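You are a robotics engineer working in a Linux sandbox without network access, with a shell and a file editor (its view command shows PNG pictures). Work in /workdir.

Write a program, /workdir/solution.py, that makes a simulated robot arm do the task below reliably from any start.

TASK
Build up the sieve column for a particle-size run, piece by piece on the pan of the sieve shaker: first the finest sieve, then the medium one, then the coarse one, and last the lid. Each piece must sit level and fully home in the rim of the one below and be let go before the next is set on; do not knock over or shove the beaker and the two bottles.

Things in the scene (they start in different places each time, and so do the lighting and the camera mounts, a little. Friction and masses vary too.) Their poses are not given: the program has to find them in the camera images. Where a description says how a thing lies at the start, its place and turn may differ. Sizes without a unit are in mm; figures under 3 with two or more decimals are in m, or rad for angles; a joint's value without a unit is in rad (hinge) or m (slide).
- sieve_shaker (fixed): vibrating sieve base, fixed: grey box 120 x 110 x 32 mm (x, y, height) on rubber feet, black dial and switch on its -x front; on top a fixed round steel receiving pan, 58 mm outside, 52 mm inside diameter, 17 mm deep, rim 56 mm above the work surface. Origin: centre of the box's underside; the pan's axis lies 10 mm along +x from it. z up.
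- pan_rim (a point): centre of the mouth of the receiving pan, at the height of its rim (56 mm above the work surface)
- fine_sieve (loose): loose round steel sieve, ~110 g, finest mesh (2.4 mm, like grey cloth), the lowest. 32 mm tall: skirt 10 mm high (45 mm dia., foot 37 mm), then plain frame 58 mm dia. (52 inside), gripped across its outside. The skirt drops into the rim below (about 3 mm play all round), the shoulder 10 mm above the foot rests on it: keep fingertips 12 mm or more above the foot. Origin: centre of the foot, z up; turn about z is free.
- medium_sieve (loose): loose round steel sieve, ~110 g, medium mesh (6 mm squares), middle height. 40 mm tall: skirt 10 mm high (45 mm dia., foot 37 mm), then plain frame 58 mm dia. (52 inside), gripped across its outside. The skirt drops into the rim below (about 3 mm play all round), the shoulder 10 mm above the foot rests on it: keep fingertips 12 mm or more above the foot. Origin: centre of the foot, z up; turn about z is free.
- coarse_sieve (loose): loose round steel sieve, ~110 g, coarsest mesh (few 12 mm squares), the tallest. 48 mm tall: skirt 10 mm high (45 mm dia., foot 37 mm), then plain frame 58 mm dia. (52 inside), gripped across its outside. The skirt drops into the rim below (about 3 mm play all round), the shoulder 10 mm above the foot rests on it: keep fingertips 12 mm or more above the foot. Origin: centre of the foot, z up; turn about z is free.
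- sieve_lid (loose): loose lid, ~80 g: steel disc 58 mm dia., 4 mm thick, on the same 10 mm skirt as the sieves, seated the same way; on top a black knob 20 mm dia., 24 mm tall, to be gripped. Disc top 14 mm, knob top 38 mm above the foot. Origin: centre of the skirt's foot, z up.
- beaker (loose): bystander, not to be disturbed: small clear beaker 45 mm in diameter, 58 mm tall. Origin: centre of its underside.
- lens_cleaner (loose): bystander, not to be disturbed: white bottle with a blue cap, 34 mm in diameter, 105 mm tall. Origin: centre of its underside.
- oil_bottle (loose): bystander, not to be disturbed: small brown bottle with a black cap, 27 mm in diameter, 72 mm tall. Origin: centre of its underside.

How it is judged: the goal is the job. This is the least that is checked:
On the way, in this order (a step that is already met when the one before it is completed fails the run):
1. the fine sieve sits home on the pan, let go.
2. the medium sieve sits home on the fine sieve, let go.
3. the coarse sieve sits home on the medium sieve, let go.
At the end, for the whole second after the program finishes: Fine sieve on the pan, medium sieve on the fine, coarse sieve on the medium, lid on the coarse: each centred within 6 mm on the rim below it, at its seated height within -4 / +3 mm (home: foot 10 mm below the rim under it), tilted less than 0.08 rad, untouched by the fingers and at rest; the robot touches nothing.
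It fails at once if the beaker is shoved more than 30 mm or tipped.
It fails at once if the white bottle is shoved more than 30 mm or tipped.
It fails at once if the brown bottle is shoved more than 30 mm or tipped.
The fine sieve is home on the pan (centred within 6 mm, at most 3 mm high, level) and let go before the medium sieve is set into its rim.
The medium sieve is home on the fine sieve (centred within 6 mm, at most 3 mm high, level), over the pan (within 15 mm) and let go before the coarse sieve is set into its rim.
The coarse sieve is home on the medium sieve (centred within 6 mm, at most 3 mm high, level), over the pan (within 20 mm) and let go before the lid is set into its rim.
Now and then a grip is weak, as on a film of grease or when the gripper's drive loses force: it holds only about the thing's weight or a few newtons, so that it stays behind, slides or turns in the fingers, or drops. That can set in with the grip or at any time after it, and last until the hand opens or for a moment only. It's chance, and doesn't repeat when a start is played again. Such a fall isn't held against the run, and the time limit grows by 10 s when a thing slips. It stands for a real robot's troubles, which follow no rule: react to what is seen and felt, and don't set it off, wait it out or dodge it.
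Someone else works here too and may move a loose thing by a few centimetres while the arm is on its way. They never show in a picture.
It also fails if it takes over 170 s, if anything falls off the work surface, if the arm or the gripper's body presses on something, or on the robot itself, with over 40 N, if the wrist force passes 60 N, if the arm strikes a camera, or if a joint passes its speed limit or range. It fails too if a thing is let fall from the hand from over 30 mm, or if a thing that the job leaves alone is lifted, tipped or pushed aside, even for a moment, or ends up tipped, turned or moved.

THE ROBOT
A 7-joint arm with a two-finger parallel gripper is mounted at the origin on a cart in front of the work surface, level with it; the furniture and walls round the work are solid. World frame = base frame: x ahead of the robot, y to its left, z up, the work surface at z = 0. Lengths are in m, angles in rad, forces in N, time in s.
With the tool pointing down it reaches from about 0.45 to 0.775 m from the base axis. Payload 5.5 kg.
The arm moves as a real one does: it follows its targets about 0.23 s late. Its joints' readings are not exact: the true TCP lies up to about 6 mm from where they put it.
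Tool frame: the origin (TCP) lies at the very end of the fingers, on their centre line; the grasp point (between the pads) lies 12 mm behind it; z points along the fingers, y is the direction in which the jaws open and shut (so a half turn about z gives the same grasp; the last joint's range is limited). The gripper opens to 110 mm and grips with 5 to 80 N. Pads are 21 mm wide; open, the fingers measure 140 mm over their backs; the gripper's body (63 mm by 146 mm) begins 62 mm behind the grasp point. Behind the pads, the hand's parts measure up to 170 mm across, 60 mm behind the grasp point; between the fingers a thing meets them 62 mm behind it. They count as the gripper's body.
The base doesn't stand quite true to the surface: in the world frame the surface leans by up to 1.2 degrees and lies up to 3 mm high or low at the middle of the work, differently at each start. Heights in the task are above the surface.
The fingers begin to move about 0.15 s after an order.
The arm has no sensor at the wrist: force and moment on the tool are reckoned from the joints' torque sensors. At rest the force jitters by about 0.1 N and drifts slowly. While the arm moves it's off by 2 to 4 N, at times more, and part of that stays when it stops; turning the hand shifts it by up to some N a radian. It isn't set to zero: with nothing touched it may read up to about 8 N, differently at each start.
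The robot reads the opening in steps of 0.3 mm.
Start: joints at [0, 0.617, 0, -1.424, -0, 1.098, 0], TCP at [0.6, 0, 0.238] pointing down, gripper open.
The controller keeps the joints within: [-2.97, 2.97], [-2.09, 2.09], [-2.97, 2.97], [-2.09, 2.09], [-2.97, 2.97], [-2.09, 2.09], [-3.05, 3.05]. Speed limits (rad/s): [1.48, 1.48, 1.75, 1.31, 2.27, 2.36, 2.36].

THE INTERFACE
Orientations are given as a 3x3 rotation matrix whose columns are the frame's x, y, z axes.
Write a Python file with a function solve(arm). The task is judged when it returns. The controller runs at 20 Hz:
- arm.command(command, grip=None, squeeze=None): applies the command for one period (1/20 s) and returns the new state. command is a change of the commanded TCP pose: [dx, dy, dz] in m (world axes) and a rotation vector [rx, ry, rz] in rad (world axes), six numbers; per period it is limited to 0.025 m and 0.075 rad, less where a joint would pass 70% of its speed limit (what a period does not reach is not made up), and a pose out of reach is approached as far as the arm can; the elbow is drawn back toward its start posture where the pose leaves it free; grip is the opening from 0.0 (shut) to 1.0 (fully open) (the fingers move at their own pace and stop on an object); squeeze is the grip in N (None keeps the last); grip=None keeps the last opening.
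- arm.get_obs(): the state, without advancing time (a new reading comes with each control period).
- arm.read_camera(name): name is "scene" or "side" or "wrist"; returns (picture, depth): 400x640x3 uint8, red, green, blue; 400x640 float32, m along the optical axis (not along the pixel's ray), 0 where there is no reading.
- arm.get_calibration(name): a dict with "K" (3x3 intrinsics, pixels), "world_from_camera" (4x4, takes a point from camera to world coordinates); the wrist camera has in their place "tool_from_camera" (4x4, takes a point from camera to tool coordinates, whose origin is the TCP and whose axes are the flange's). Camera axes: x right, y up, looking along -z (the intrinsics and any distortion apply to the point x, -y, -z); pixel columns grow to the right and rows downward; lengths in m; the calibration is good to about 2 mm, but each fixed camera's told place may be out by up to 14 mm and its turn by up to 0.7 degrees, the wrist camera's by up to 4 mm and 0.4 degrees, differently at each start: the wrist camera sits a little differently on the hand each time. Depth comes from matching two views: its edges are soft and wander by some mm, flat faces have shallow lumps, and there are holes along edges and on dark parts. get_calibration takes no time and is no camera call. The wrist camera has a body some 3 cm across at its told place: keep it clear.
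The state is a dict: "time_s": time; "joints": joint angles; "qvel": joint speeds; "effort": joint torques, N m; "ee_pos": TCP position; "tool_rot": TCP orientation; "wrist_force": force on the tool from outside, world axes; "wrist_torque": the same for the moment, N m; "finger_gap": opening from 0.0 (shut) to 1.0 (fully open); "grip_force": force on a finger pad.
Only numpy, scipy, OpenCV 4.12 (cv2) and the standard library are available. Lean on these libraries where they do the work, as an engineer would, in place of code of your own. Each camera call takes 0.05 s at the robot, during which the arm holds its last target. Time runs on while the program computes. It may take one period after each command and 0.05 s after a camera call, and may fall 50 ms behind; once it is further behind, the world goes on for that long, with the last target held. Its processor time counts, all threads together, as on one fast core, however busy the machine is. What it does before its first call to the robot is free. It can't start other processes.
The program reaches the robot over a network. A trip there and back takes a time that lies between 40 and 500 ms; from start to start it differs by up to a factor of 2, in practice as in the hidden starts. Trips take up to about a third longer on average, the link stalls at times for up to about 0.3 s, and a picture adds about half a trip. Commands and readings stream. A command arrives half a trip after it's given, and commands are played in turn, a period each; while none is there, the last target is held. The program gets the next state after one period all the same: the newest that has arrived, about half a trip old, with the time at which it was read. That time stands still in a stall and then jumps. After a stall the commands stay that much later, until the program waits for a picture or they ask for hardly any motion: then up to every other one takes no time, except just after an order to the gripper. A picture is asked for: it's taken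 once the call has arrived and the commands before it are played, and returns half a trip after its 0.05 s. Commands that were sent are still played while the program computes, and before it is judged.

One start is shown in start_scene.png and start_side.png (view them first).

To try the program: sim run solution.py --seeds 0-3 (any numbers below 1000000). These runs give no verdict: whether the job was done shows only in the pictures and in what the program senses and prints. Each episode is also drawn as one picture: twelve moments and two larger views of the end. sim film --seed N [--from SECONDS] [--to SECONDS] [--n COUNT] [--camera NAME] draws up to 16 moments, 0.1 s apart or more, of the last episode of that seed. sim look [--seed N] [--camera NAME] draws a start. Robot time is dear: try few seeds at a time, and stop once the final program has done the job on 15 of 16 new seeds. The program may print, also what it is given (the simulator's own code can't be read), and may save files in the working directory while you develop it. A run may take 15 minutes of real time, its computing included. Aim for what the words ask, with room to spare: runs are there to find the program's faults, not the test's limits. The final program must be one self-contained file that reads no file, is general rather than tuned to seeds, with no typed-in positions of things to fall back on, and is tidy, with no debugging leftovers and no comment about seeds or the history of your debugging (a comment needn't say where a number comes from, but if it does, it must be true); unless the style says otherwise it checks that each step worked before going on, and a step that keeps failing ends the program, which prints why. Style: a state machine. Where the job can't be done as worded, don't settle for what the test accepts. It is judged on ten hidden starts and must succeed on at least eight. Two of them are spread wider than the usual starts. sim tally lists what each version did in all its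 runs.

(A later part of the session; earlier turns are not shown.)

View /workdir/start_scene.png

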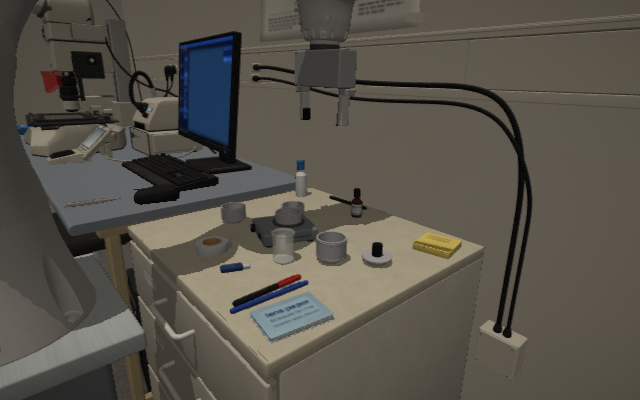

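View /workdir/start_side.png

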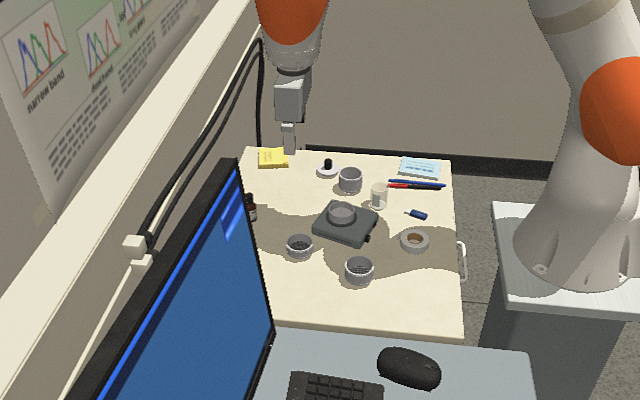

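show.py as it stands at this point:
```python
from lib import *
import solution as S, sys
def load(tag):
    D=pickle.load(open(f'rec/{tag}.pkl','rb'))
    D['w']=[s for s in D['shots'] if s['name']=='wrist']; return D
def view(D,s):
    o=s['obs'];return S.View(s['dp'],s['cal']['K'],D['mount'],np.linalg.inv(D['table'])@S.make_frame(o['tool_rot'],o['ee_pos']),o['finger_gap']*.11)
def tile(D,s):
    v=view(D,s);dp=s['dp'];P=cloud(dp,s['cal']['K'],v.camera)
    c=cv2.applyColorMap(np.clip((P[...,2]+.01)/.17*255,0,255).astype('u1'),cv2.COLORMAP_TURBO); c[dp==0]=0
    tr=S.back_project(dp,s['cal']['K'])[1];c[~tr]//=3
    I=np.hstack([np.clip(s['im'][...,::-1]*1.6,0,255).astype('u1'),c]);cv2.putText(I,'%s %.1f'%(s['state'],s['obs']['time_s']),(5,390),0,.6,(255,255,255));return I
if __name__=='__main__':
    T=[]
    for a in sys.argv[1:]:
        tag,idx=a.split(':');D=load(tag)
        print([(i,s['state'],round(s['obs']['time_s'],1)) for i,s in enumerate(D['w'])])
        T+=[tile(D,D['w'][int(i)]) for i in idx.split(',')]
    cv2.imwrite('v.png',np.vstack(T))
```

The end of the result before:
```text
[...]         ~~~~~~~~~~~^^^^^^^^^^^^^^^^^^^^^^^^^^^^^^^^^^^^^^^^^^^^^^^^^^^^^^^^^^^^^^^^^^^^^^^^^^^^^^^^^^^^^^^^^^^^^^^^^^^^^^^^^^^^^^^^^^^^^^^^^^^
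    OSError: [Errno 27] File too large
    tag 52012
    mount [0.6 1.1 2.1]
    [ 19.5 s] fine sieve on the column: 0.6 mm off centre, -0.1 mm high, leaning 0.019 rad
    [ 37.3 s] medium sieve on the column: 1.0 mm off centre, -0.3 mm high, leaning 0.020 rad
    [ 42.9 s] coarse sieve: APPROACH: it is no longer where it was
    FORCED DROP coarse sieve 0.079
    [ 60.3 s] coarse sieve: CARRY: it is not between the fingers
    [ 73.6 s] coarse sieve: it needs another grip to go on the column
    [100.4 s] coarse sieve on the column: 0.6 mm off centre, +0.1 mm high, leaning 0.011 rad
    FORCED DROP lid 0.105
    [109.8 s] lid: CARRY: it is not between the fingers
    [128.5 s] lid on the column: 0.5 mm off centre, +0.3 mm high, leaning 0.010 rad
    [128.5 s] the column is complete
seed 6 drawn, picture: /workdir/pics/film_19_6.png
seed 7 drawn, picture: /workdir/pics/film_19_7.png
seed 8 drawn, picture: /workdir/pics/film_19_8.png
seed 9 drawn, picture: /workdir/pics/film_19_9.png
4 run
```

```bash
cd /workdir; wc -l solution.py devtail.py; ls -la rec; python3 show.py 02102:-7,-1 12910:-1
```

View /workdir/v.png

```bash
cd /workdir; sim film --seed 9 --from 39 --to 88 --n 16 --camera side
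```

```text
 1052 solution.py
   41 devtail.py
 1093 total
total 531008
drwxr-xr-x 2 agent agent     4096 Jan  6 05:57 .
drwxr-xr-x 4 agent agent     4096 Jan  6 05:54 ..
-rw-r--r-- 1 agent agent 52778667 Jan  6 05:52 00167.pkl
-rw-r--r-- 1 agent agent 34491688 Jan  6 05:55 02102.pkl
-rw-r--r-- 1 agent agent 58302491 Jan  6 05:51 08307.pkl
-rw-r--r-- 1 agent agent 47227784 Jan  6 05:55 12910.pkl
-rw-r--r-- 1 agent agent 67108864 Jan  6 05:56 38264.pkl
-rw-r--r-- 1 agent agent 58227966 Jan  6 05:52 39169.pkl
-rw-r--r-- 1 agent agent 52763141 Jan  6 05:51 41639.pkl
-rw-r--r-- 1 agent agent 67108864 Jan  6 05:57 52012.pkl
-rw-r--r-- 1 agent agent 51022729 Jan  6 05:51 77523.pkl
-rw-r--r-- 1 agent agent 54681937 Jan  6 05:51 92951.pkl
[(0, None, 0.2), (1, 'SURVEY', 2.9), (2, 'APPROACH', 5.5), (3, 'APPROACH', 7.3), (4, 'LIFT', 10.6), (5, 'SEAT', 13.0), (6, 'SEAT', 16.9), (7, 'VERIFY', 18.9), (8, 'APPROACH', 21.6), (9, 'APPROACH', 23.5), (10, 'LIFT', 26.9), (11, 'RECOVER', 31.4), (12, 'RECOVER', 33.6), (13, 'RECOVER', 35.6), (14, 'RECOVER', 37.7), (15, 'RECOVER', 39.8), (16, 'RECOVER', 41.9)]
[(0, None, 0.2), (1, 'SURVEY', 2.8), (2, 'APPROACH', 5.3), (3, 'APPROACH', 6.7), (4, 'APPROACH', 8.5), (5, 'LIFT', 11.9), (6, 'SEAT', 15.1), (7, 'SEAT', 18.7), (8, 'VERIFY', 20.7), (9, 'APPROACH', 23.3), (10, 'APPROACH', 25.1), (11, 'LIFT', 28.4), (12, 'SEAT', 31.0), (13, 'SEAT', 34.6), (14, 'VERIFY', 36.7), (15, 'APPROACH', 38.9), (16, 'APPROACH', 40.6), (17, 'LIFT', 44.0), (18, 'RECOVER', 48.1), (19, 'RECOVER', 50.1), (20, 'RECOVER', 52.3), (21, 'RECOVER', 54.6), (22, 'RECOVER', 56.8), (23, 'RECOVER', 59.0)]
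```

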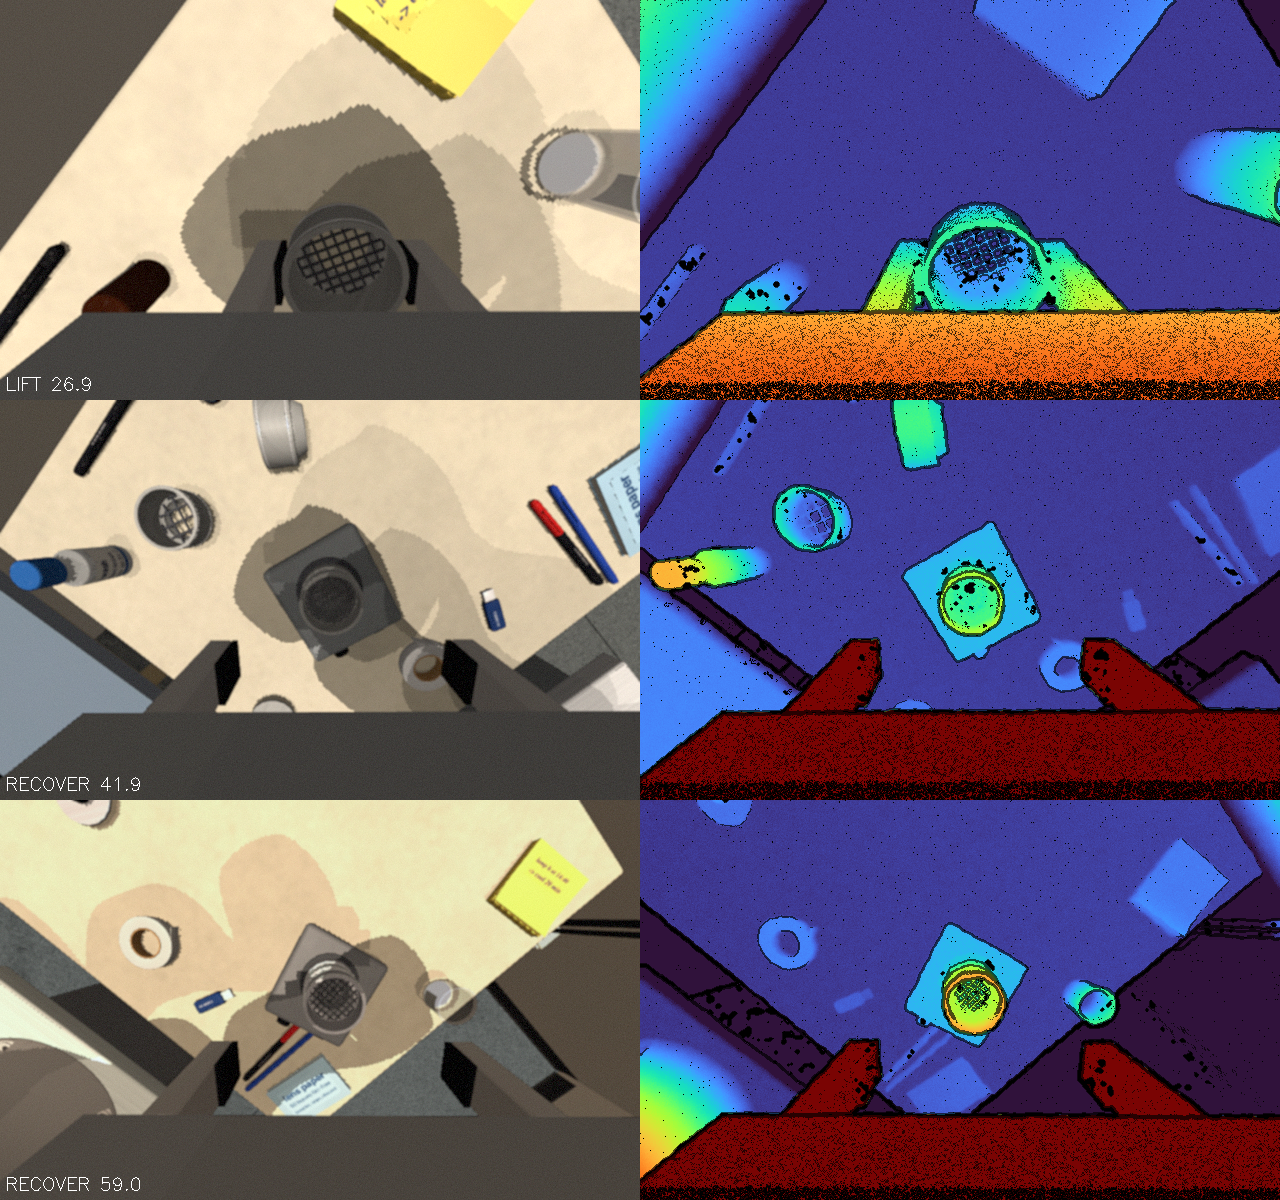

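```text
picture: /workdir/pics/part_0_9.png
```

View /workdir/pics/part_0_9.png

```bash
cd /workdir; sim film --seed 8 --from 45 --to 47.4 --n 12 --camera side; python3 show.py 12910:18,19 02102:11
```

View /workdir/v.png

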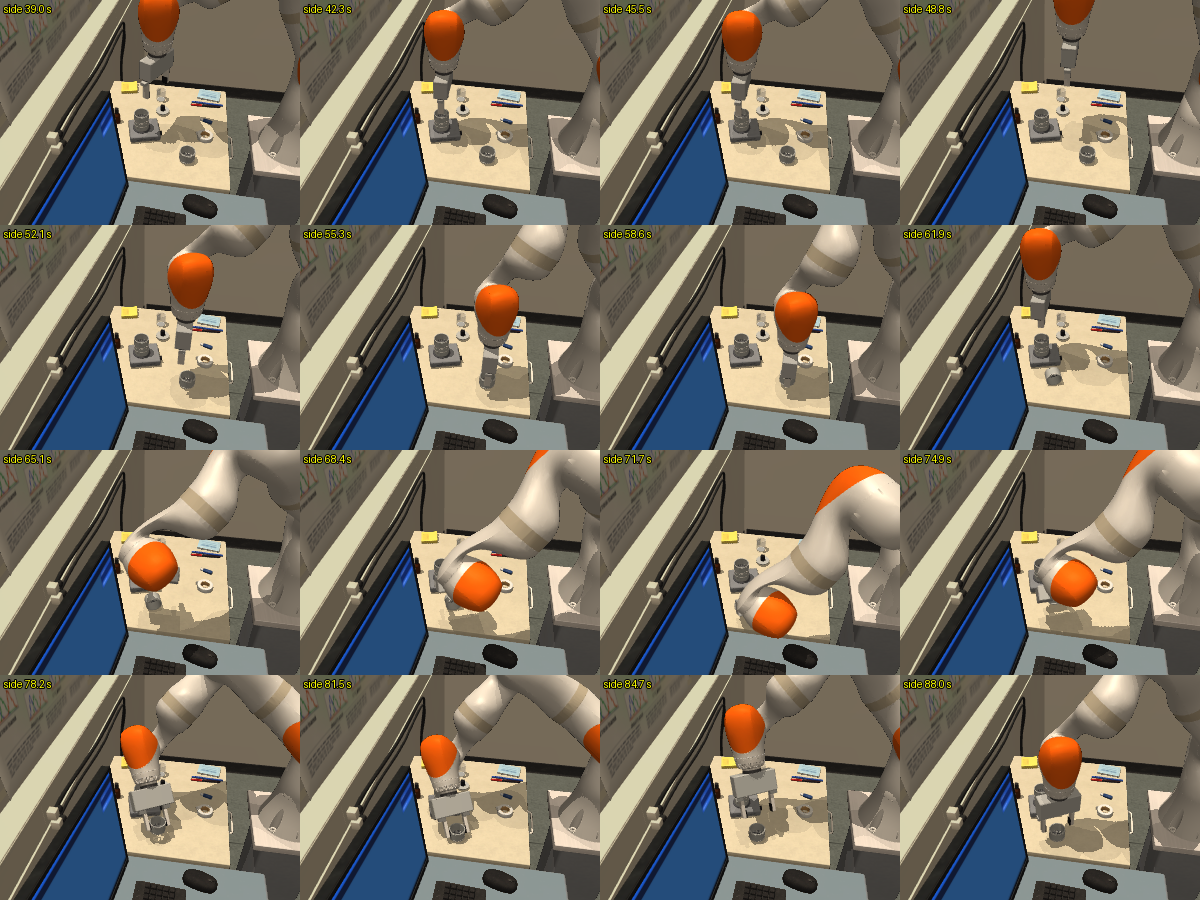

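```text
picture: /workdir/pics/part_1_8.png
[(0, None, 0.2), (1, 'SURVEY', 2.8), (2, 'APPROACH', 5.3), (3, 'APPROACH', 6.7), (4, 'APPROACH', 8.5), (5, 'LIFT', 11.9), (6, 'SEAT', 15.1), (7, 'SEAT', 18.7), (8, 'VERIFY', 20.7), (9, 'APPROACH', 23.3), (10, 'APPROACH', 25.1), (11, 'LIFT', 28.4), (12, 'SEAT', 31.0), (13, 'SEAT', 34.6), (14, 'VERIFY', 36.7), (15, 'APPROACH', 38.9), (16, 'APPROACH', 40.6), (17, 'LIFT', 44.0), (18, 'RECOVER', 48.1), (19, 'RECOVER', 50.1), (20, 'RECOVER', 52.3), (21, 'RECOVER', 54.6), (22, 'RECOVER', 56.8), (23, 'RECOVER', 59.0)]
[(0, None, 0.2), (1, 'SURVEY', 2.9), (2, 'APPROACH', 5.5), (3, 'APPROACH', 7.3), (4, 'LIFT', 10.6), (5, 'SEAT', 13.0), (6, 'SEAT', 16.9), (7, 'VERIFY', 18.9), (8, 'APPROACH', 21.6), (9, 'APPROACH', 23.5), (10, 'LIFT', 26.9), (11, 'RECOVER', 31.4), (12, 'RECOVER', 33.6), (13, 'RECOVER', 35.6), (14, 'RECOVER', 37.7), (15, 'RECOVER', 39.8), (16, 'RECOVER', 41.9)]
```

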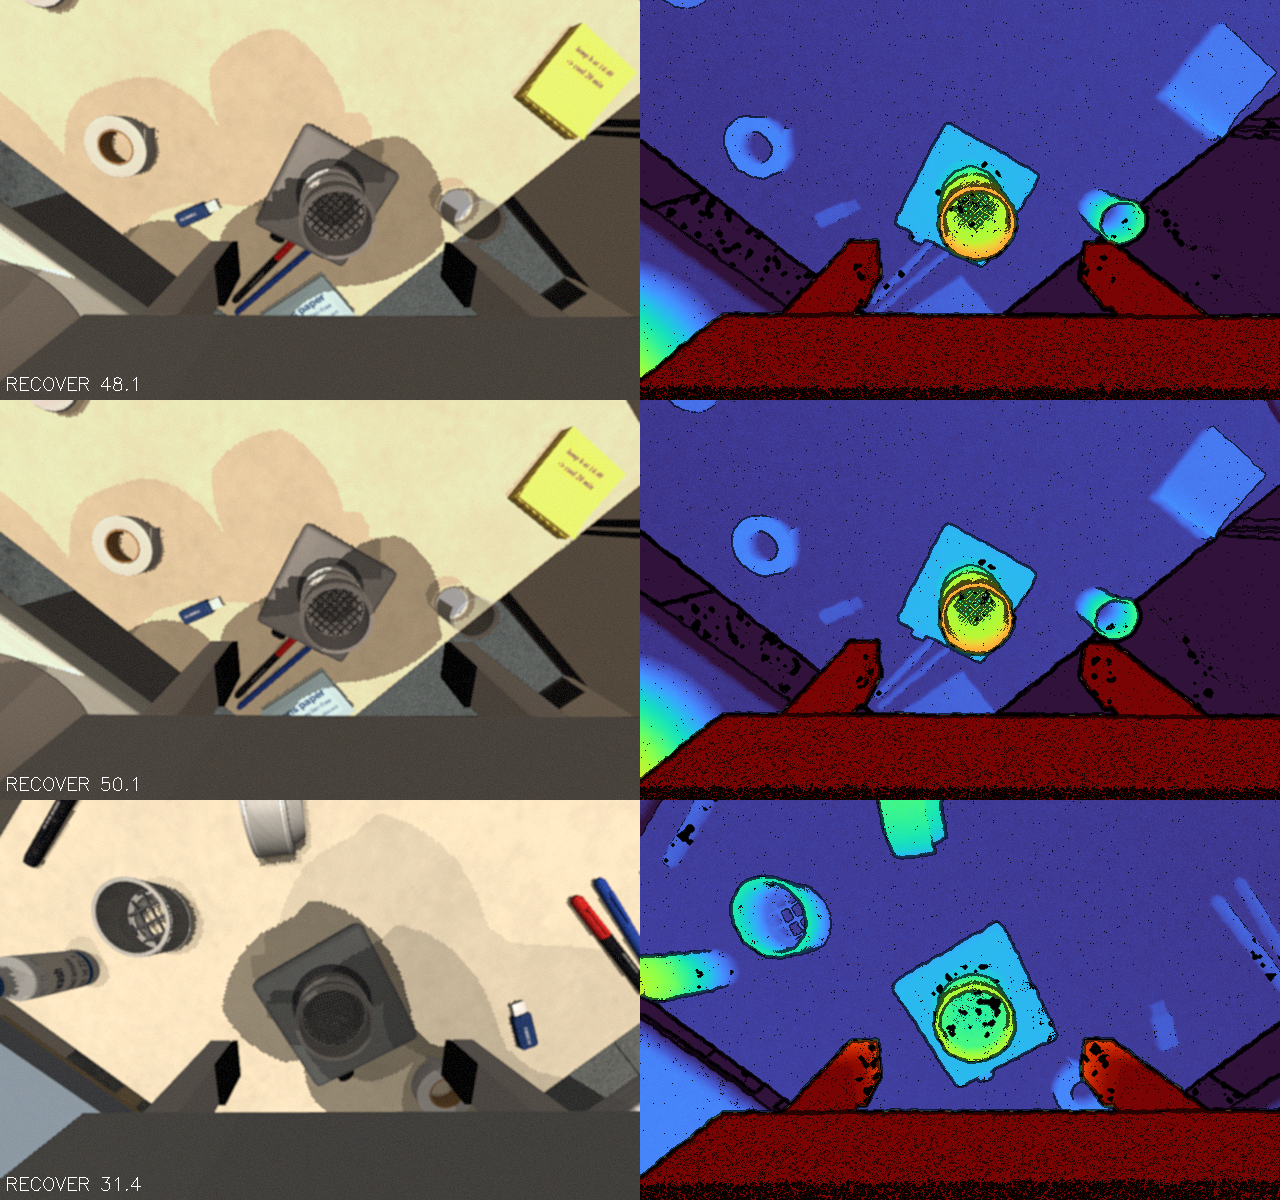

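View /workdir/pics/part_1_8.png

```bash
cd /workdir; cat > rp.py <<'E'
"""replay a record's pictures into a Job up to index i"""
from show import *
import time
class A:
    def __init__(s,D): s.D=D; s.cur=D['w'][0]
    def g(s,n): return s.cur if n=='wrist' else [x for x in s.D['shots'] if x['name']==n][0]
    def get_obs(s): return s.cur['obs']
    def get_calibration(s,n): return s.g(n)['cal']
    def read_camera(s,n): return s.g(n)['im'],s.g(n)['dp']
def replay(tag,upto):
    D=load(tag);a=A(D);j=S.Job(a);j.take_stock()
    byname={p.name:p for p in S.PIECES}
    for i,s in enumerate(D['w'][1:upto+1],1):
        a.cur=s;j.held=s['held'] and S.Body(byname[s['held'][0]],*s['held'][1:])
        if s['state']=='LIFT':
            j.space.forget(j.seen.pop(j.piece));j.background,=j.space.heights([.004])
        j.robot.obs=s['obs'];j.robot.resume_from_measured();j.look()
        if s['state'] in('SURVEY','APPROACH') and i<upto:
            j.take_stock()
            if S.PAN in j.seen: j.column=j.column or [j.seen[S.PAN]]
        if s['state']=='VERIFY': j.column.append(j.find_home())
    return j,D
if __name__=='__main__':
    for a in sys.argv[1:]:
        tag,i=a.split(':');j,D=replay(tag,int(i));t=time.time();b=j.find_piece();print(time.time()-t,j.piece.name,b and (b.foot.round(3),b.axis.round(2)))
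        try: print(j.choose_grasp(b))
        except Exception as e: print(repr(e))
E
python3 rp.py 02102:11 02102:16 12910:18
```

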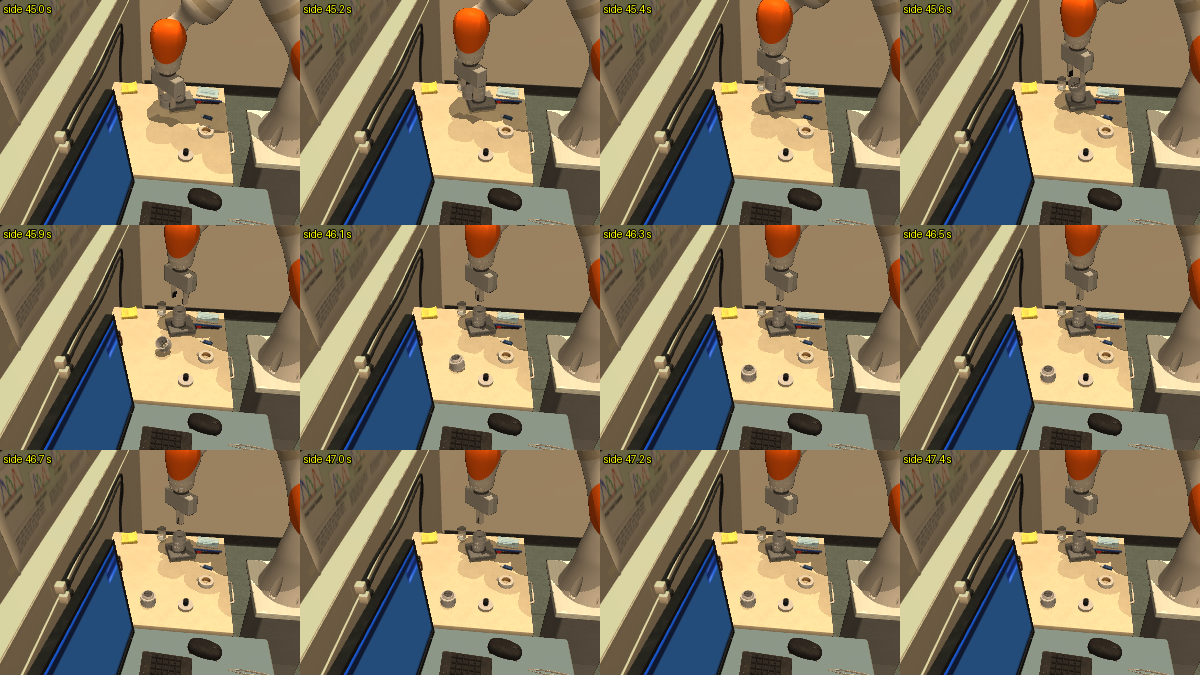

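```text
[ 18.9 s] fine sieve on the column: 1.6 mm off centre, -0.4 mm high, leaning 0.003 rad
0.37643003463745117 medium sieve (array([ 0.615, -0.051,  0.029]), array([ 0.59,  0.81, -0.03]))
Setback('there is no room to grip it')
[ 18.9 s] fine sieve on the column: 1.6 mm off centre, -0.4 mm high, leaning 0.003 rad
0.32541942596435547 medium sieve (array([ 0.615, -0.05 ,  0.028]), array([0.62, 0.79, 0.  ]))
Setback('there is no room to grip it')
[ 20.7 s] fine sieve on the column: 1.5 mm off centre, -0.9 mm high, leaning 0.006 rad
[ 36.7 s] medium sieve on the column: 1.1 mm off centre, -0.1 mm high, leaning 0.003 rad
0.3480961322784424 coarse sieve (array([ 0.312, -0.229, -0.02 ]), array([ 0.79, -0.61,  0.04]))
Setback('there is no room to grip it')
```

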